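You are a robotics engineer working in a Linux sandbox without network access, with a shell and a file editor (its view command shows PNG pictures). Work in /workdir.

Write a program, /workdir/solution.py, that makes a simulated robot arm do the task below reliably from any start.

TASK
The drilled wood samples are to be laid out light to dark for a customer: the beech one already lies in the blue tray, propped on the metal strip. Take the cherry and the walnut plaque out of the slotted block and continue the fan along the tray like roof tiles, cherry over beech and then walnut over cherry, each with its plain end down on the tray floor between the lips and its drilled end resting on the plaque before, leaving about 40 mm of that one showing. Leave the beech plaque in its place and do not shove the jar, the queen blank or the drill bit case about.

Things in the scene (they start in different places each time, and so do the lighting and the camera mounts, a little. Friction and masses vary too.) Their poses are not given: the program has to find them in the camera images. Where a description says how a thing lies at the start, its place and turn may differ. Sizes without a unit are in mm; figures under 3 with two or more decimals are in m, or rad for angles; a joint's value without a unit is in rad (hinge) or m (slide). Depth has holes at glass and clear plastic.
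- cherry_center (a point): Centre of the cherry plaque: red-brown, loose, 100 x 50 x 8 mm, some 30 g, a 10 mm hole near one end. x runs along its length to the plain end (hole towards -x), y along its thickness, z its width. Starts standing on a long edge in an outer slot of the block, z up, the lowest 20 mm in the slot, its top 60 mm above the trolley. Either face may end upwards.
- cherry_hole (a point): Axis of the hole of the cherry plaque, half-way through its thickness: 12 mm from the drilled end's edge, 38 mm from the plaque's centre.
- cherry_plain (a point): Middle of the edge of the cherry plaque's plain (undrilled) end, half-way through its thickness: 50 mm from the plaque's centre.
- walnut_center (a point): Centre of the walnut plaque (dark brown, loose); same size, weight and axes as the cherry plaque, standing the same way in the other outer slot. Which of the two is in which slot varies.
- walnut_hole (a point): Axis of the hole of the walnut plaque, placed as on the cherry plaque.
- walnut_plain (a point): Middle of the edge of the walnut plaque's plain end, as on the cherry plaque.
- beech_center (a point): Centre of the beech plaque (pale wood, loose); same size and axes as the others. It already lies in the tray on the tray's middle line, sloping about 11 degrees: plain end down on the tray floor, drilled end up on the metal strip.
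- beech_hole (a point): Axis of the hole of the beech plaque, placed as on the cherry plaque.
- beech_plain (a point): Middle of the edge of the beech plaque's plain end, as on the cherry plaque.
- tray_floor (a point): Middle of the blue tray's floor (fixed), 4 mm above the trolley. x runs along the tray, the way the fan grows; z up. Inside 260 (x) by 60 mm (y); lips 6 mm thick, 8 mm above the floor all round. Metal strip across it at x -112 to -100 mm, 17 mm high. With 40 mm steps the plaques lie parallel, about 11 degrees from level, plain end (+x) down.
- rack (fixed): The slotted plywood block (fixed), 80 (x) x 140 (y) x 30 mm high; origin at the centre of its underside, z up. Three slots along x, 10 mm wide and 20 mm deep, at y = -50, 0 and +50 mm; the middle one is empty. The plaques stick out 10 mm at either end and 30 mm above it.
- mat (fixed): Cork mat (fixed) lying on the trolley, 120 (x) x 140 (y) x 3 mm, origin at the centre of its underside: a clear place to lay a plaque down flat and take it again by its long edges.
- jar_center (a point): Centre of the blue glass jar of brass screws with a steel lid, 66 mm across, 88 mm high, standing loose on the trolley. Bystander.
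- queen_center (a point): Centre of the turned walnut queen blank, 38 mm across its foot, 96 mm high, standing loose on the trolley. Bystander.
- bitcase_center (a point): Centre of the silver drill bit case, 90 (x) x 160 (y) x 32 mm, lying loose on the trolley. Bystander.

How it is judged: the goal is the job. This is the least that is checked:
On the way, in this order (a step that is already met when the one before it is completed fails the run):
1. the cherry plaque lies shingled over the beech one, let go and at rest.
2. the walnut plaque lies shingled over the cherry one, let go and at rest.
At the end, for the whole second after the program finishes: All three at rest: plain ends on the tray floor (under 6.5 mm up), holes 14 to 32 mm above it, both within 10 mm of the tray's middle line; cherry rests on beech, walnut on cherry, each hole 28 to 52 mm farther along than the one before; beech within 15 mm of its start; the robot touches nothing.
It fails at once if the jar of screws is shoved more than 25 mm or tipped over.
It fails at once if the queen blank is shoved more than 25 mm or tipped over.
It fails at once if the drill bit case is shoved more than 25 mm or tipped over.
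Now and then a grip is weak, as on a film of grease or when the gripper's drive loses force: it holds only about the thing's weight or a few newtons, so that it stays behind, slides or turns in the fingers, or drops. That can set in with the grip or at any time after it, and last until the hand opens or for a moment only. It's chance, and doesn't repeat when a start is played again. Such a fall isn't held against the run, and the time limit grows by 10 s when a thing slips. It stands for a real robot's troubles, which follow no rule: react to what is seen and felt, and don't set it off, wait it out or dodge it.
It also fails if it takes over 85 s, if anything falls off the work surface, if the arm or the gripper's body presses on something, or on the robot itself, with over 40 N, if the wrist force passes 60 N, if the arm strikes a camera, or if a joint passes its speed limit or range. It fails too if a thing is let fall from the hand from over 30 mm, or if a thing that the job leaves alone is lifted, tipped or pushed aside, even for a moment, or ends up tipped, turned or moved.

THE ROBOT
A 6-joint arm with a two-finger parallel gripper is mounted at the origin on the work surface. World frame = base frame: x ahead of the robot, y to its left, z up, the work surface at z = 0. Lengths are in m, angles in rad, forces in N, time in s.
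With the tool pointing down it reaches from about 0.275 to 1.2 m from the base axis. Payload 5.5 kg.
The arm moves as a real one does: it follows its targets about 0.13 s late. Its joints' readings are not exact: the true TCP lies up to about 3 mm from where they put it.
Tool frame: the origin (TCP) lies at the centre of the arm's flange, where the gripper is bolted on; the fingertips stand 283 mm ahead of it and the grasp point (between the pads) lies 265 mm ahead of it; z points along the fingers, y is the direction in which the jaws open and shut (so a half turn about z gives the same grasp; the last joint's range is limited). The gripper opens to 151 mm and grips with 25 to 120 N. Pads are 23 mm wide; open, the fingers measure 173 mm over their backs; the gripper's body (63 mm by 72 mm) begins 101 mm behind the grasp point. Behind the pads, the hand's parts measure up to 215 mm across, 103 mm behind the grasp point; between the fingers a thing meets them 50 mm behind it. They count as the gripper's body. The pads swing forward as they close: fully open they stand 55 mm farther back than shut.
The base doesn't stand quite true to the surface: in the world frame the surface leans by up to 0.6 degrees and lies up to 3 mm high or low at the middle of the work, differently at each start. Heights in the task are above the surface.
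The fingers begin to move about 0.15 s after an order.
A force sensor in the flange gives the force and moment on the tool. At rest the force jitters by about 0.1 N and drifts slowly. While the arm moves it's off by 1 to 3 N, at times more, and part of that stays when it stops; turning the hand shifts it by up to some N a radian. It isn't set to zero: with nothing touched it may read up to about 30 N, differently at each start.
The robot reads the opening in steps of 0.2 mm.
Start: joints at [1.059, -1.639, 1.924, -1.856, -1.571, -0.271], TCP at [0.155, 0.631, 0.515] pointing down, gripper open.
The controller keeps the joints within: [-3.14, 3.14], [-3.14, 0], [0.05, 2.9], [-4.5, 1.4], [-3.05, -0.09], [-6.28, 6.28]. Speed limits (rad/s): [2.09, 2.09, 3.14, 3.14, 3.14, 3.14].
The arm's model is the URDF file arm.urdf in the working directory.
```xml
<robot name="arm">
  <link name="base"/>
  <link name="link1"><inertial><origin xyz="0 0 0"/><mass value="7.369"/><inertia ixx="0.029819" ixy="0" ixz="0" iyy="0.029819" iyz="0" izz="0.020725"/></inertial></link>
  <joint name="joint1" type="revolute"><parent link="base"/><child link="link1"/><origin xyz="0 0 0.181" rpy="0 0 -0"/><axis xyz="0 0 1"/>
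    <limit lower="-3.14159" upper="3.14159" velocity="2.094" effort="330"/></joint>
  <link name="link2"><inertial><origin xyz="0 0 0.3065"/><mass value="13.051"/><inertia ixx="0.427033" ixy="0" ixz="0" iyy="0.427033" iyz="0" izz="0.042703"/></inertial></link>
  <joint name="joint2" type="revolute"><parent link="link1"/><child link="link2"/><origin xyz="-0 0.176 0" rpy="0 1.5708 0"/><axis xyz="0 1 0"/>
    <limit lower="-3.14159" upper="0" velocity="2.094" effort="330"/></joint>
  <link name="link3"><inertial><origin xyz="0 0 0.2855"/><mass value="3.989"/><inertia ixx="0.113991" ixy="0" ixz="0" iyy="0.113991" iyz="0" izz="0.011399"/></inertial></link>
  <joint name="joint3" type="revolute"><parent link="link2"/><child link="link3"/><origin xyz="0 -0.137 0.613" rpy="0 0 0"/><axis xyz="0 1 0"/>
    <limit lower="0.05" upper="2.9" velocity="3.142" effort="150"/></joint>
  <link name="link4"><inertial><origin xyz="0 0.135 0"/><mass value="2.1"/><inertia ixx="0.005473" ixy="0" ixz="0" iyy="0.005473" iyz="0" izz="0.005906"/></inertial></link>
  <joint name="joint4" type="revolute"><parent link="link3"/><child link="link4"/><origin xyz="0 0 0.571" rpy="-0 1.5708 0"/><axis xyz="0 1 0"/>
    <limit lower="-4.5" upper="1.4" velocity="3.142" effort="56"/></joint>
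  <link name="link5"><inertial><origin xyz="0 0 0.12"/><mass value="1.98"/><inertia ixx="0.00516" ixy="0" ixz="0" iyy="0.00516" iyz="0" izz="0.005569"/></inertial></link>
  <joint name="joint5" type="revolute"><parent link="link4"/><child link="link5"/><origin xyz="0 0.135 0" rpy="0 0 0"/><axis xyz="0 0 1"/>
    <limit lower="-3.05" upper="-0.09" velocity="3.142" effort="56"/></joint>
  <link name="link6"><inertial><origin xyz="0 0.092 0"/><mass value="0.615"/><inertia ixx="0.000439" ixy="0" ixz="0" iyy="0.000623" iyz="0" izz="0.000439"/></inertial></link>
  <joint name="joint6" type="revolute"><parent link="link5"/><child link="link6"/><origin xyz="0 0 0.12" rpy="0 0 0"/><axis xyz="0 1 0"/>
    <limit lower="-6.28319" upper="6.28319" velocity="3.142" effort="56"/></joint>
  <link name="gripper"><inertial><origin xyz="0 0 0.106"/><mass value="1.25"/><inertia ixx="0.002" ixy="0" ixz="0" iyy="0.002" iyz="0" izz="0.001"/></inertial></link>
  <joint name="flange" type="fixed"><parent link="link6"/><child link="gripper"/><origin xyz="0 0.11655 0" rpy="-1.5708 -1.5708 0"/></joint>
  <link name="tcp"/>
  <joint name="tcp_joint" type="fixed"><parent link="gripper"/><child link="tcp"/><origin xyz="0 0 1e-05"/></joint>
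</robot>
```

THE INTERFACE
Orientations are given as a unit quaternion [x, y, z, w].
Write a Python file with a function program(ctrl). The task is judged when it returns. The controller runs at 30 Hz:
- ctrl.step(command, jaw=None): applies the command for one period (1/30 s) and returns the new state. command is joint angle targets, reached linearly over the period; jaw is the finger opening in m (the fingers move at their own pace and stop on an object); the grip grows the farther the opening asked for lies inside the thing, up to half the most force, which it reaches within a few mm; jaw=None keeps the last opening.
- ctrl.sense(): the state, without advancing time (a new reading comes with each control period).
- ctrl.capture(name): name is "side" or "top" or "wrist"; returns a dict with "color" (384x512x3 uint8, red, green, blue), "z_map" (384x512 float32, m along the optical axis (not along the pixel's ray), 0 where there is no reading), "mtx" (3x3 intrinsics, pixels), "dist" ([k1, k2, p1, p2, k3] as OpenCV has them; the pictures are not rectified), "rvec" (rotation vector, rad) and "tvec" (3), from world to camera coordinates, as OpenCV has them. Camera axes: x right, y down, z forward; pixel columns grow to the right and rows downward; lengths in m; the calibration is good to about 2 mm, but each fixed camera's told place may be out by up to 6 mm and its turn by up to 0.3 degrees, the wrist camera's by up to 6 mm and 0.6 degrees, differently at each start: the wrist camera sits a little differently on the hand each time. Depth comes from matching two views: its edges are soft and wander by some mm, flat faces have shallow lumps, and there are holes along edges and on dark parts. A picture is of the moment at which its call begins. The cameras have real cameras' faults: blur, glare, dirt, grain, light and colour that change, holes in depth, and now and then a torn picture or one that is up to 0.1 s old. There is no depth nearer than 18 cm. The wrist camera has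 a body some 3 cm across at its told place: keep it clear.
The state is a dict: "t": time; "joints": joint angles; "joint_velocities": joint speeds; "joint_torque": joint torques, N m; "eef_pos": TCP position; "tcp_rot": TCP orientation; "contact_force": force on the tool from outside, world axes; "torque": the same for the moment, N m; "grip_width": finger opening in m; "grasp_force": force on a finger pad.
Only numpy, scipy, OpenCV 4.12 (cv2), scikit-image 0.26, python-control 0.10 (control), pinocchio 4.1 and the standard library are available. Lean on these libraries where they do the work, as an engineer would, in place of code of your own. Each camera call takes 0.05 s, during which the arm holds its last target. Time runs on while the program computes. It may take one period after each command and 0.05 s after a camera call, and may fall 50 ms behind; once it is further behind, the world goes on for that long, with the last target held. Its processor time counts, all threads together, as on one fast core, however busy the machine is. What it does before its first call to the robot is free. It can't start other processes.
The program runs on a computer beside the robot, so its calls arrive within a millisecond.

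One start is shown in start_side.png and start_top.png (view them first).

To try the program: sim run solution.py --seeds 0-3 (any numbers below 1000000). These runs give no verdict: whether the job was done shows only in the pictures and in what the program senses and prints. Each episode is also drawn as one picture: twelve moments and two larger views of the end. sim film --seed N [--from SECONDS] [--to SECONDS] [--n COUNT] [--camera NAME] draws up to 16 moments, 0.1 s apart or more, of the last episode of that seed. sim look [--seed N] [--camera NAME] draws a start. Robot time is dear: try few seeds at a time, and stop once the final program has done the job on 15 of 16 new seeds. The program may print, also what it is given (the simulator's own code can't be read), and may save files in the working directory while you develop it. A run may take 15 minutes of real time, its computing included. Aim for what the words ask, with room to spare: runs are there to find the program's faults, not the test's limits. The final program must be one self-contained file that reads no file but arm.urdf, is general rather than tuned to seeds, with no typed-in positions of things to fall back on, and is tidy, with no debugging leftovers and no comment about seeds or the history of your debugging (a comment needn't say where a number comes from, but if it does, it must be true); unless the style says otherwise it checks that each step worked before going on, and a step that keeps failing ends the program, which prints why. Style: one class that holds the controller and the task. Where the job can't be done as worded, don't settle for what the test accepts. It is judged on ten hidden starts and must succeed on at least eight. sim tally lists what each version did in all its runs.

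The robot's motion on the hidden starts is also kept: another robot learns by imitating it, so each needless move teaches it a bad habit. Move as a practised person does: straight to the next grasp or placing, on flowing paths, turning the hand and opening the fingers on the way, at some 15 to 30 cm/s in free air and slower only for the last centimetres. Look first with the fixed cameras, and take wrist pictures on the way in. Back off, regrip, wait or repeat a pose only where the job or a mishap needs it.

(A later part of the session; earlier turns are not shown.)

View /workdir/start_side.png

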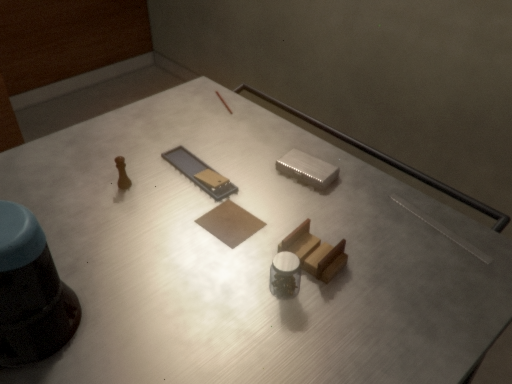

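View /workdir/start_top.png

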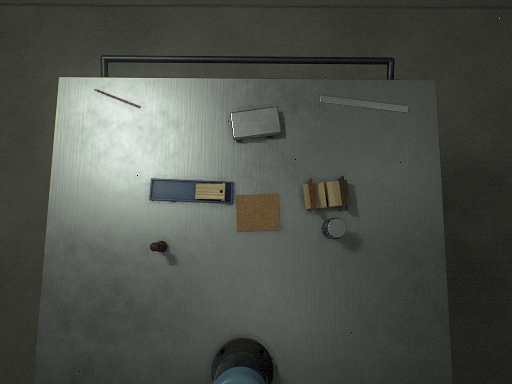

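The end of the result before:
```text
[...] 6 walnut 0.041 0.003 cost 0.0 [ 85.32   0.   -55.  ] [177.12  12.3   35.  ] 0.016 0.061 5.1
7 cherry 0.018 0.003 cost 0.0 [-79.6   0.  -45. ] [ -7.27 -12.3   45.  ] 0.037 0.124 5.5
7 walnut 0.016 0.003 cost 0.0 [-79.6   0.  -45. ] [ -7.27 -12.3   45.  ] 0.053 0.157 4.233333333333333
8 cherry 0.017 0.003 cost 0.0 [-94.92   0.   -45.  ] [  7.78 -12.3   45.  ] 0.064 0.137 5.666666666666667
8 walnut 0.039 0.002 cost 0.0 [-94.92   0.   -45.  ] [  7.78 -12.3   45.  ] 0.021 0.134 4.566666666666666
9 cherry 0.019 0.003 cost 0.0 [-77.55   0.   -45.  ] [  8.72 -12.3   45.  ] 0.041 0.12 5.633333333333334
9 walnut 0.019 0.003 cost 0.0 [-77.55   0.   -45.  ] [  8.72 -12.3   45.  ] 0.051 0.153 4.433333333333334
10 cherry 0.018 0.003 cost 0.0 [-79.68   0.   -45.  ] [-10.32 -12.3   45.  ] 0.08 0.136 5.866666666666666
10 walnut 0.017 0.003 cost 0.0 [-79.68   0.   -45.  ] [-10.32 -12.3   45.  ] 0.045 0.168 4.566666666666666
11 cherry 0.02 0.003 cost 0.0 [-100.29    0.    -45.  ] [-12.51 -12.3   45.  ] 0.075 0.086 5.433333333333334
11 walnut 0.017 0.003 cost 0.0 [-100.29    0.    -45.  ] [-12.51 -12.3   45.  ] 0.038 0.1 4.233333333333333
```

```bash
cd /workdir; export OMP_NUM_THREADS=1 OPENBLAS_NUM_THREADS=1; cat > dev/ed.py <<'E'
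class Ed:
    def __init__(s):s.t=open('/workdir/solution.py').read()
    def __call__(s,a,b):
        assert s.t.count(a)==1,(s.t.count(a),a)
        s.t=s.t.replace(a,b)
    def between(s,a,b,new):
        i=s.t.index(a);j=s.t.index(b,i);s.t=s.t[:i]+new+s.t[j:]
    def save(s):open('/workdir/solution.py','w').write(s.t)
E
PYTHONPATH=dev python - <<'E'
from ed import Ed
r=Ed()
r.between("    def calibrate_wrist_camera","    def plaque_scores",'''    def calibrate_wrist_camera(self, view):
        """Improve the wrist camera's place from where it sees the two empty fingers."""
        trial = SimpleNamespace(**{**vars(view), "pose": view.pose.copy()})
        for reach in (0.008, 0.005, 0.003, 0.002):
            tips, faces = [], []
            for side in (-1, 1):
                finger = view.hand @ make_pose([0, side * (view.opening / 2 + FINGER[1]),
                                                tip_ahead(view.opening) - FINGER[2]])
                outline = self.outline_gaps(trial, finger, FINGER, reach)
                # Of the outline only the tip's near edge counts: the others are rounded or hidden.
                on_tip = np.all(to_local(finger, outline[0])[:, ::2] > FINGER[::2] - 0.0005, 1)
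                tips.append([part[on_tip] for part in outline])
                faces.append(self.face_gaps(trial, finger, FINGER, reach))
            _, normals, gaps, weights = map(np.concatenate, zip(*tips, *faces))
            trial.pose[:3, 3] -= robust_solution(normals, gaps, weights, reach / 4)
        self.camera_shifts.append(self.camera_shift + (trial.pose - view.pose)[:3, 3] @ view.hand[:3, :3])
        self.camera_trust.append(0.01 + sum(np.sum(tip[3] ** 2) for tip in tips))
        shift = np.average(self.camera_shifts, 0, self.camera_trust)
        view.pose[:3, 3] += view.hand[:3, :3] @ (shift - self.camera_shift)
        self.camera_shift = shift

''')
r("        self.map_shift = np.zeros(3) ","        self.camera_shifts, self.camera_trust = [], []      # its single estimates\n        self.map_shift = np.zeros(3) ")
r("self.calibrate_wrist_camera()\n","self.calibrate_wrist_camera(self.look())\n")
r("""        def aim(view):
            seen = self.measure_plaque(view, self.poses_around(self.plaques[name], 0.015))
""","""        def aim(view):
            self.calibrate_wrist_camera(view)
            seen = self.measure_plaque(view, self.poses_around(self.plaques[name], 0.015))
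""")
r.between("        heading = hand_angles(self.hand_pose(self.joints))[0]\n        options = []","        best, lowest = None",'''        hand = self.hand_pose(self.joints)
        options = []
        for plaque in (self.plaques[name], self.plaques[name] @ FACE_OVER):
            for grip in GRIPS:
                pick, place = plaque @ grip.pose, None
                if tilt(pick) > MAX_TILT:
                    continue
                cost = grip.cost + tilt(pick) ** 2 + effort(hand, pick)
                if target is not None:
                    place = self.laying_pose(target, grip.pose, grip.width)
                    camera_low = place[2, 0] < -0.2
                    cost += tilt(place) ** 2 + effort(pick, place) + 1.5 * camera_low
                options.append((cost, plaque, grip, pick, place))
''')
r('''def way_out(pose):''','''def effort(start, goal):
    """A cost for the way of the flange and the turn of the hand between two poses."""
    way = (goal - start)[:3] @ [0, 0, -PIVOT, 1]
    return 0.7 * np.linalg.norm(way) + 0.15 * np.arccos(np.clip(start[:3, 1] @ goal[:3, 1], -1, 1))


def way_out(pose):''')
r.save()
E
cat > dev/wrap.py <<'E'

# ---- development logging (appended to a copy of the solution)
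import pickle,time,traceback
_HOOK=globals().get('_HOOK')
class _Ctrl:
    def __init__(s,c):s.c=c;s.tr=[];s.shots=[]
    def sense(s):return s.c.sense()
    def step(s,q,jaw=None):
        if _HOOK:q,jaw=_HOOK(s,q,jaw)
        st=s.c.step(q,jaw);s.tr.append((np.array(q),jaw,st));return st
    def capture(s,n):
        st=s.c.sense();x=s.c.capture(n);s.shots.append((n,st,x));return x
def program(ctrl):
    np.set_printoptions(precision=1,suppress=True,linewidth=200)
    c=_Ctrl(ctrl);ev=[];U=np.r_[[1000]*3,[57.3]*3]
    class D(Shingler):
        def measure_plaque(s,v,g):
            p=super().measure_plaque(v,g);ev.append((len(c.shots)-1,v.pose.copy(),p,g[len(g)//2].copy()));return p
        def take_aim(s,aim,ans,must_succeed):
            g,ok=super().take_aim(aim,ans,must_succeed)
            print(' %.2f aim'%s.state['t'],None if g is None else difference(g,s.r.goal)*U,ok,'held',None if not s.held else difference(s.held.pose,s.h0)*U,'' if s.held else s.hole_votes);return g,ok
        def follow(s,r,*a,**k):
            s.r=r;s.h0=s.held.pose.copy() if s.held else None
            print(' %.2f follow'%s.state['t'],np.degrees(hand_angles(r.goal)),r.goal[:3,3]*1000,'F',round(s.state['grasp_force'],1),'w',round(s.state['grip_width']*1000,1));return super().follow(r,*a,**k)
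        def check_laid(s):
            n=s.unchecked
            try:super().check_laid()
            finally:
                if n and s.plaques[n] is not None:print('   plain',s.in_tray(n,.05)*1000,'hole',s.in_tray(n,HOLE_X)*1000,'under',s.in_tray(UNDER[n],HOLE_X)*1000)
    r=D(c);c.r=r
    try:
        r.run()
    except RuntimeError as e:print('GIVING UP',e)
    except BaseException:traceback.print_exc()
    finally:
        print(' end %.1f'%r.state['t'],'cam',np.array(r.camera_shifts).T*1000,np.array(r.camera_trust),'map',r.map_shift*1000)
        k=int(abs(c.shots[0][2]['tvec'][0])*1e7);print('id',k)
        pickle.dump((c.tr,c.shots,ev,r.fixed),open('data/run_%d.pkl'%k,'wb'))
E
cat > dev/go.sh <<'E'
#!/bin/bash
cd /workdir; cat solution.py $2 dev/wrap.py > dev/try.py; sim run dev/try.py --seeds $1 | tee dev/last.txt
awk '/^seed [0-9]+:/{s=$2;gsub(":","",s)} /^ +id /{print "mv data/run_"$2".pkl data/r"s".pkl"}' dev/last.txt | sh
E
chmod +x dev/go.sh; dev/go.sh 0
```

```text
seed 0: stopped at 22.66 s: the program stopped with an error, or used up its computing time (22.66 s, 0.19 s of it while the program computed)
  peaks (forces smoothed over 0.04 s; joint_speed as a share of its limit): {'wrist_N': 12.66, 'joint_speed': 0.42}
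  printed:
    Traceback (most recent call last):
      File "/workdir/dev/try.py", line 1094, in program
        pickle.dump((c.tr,c.shots,ev,r.fixed),open('data/run_%d.pkl'%k,'wb'))
        ~~~~~~~~~~~^^^^^^^^^^^^^^^^^^^^^^^^^^^^^^^^^^^^^^^^^^^^^^^^^^^^^^^^^^
    OSError: [Errno 27] File too large
     0.47 follow [-84.7   0.  -45. ] [ 609.2 -300.6   26.8] F 0.0 w 110.2
     4.56 aim [-5.5 -4.1  1.4  0.5 -0.4  0.2] False held None {'cherry': np.float32(0.7650732), 'walnut': 0.0}
     4.84 aim [-5.4 -3.9  1.4  0.7 -0.2  0.2] True held None {'cherry': np.float32(1.4252566), 'walnut': 0.0}
     6.72 follow [-14.2 -12.3  45. ] [621.7 163.7  24.8] F 70.2 w 97.7
     9.41 aim None False held [ 0.3  0.4  1.3  0.  -0.1 -0.3] 
     9.69 aim None False held [ 0.   0.5  1.  -0.1  0.  -0.1] 
    10.8 s: the wrist camera does not show the goal clearly
     10.86 follow [-13.8 -12.4  44.9] [622.1 163.2  24.8] F 74.8 w 97.4
     11.78 aim None False held [-0.1  0.3  0.   0.1 -0.1 -0.1] 
     12.06 aim None False held [ 0.1  0.3  0.2  0.1 -0.3 -0.2] 
    13.2 s: the wrist camera does not show the goal clearly
     13.22 follow [-13.2 -12.4  45.1] [621.9 163.   24.9] F 74.8 w 97.4
     14.14 aim None False held [ 0.1  0.1  0.   0.8 -0.3 -0.7] 
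     14.43 aim None False held [ 0.1 -0.1  0.2  0.2 -0.2 -0.4] 
    15.5 s: the wrist camera does not show the goal clearly
     15.59 follow [-13.8 -12.4  45.2] [622.1 162.8  25. ] F 74.8 w 97.4
     16.51 aim None False held [-0.1 -0.8 -0.2  0.3  0.1 -0.2] 
     16.79 aim None False held [ 0.1 -0.4  0.1 -0.  -0.  -0.2] 
    17.9 s: the wrist camera does not show the goal clearly
     17.96 follow [-13.4 -12.4  45. ] [621.9 163.1  24.9] F 74.8 w 97.4
     18.88 aim None False held [-0.   0.2  0.1  0.5 -0.2 -0.4] 
     19.16 aim None False held [ 0.1  0.1  0.2  0.2 -0.4 -0.3] 
    20.3 s: the wrist camera does not show the goal clearly
     20.32 follow [-13.3 -12.5  45.2] [622.  163.2  24.9] F 74.8 w 97.4
     21.24 aim None False held [ 0.  -1.  -0.1  0.5  0.4 -0.3] 
     21.52 aim None False held [ 0.1  0.2  0.   0.4  0.1 -0.2] 
    22.6 s: the wrist camera does not show the goal clearly
    GIVING UP the wrist camera does not show the goal clearly
     end 22.7 cam [[ 5.3  5.3  5.2]
     [-2.  -1.9 -1.9]
     [ 1.8  2.4  1.6]] [4. 4. 4.] map [-5.4 -4.   1.4]
    id 516024
seed 0 drawn, picture: /workdir/pics/film_14_0.png
1 run
```

View /workdir/pics/film_14_0.png

```bash
cd /workdir; wc -l solution.py; ls -la data/r0.pkl; sim film --seed 0 --from 8.8 --to 10.4 --n 9 --camera wrist
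```

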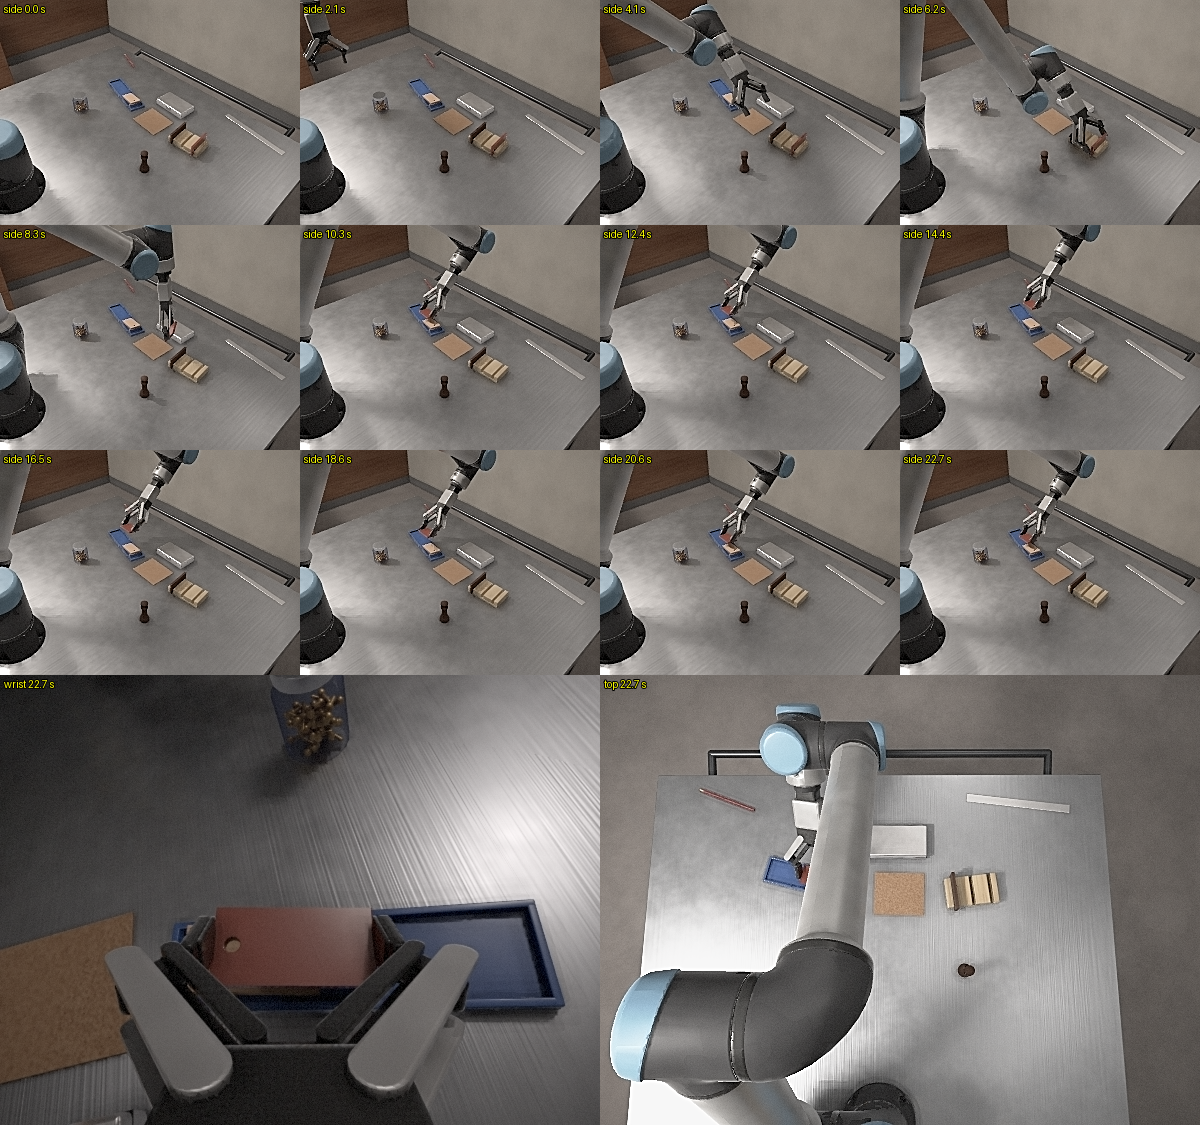

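```text
1056 solution.py
-rw-r--r-- 1 agent agent 67108864 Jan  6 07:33 data/r0.pkl
picture: /workdir/pics/part_0_0.png
```

View /workdir/pics/part_0_0.png

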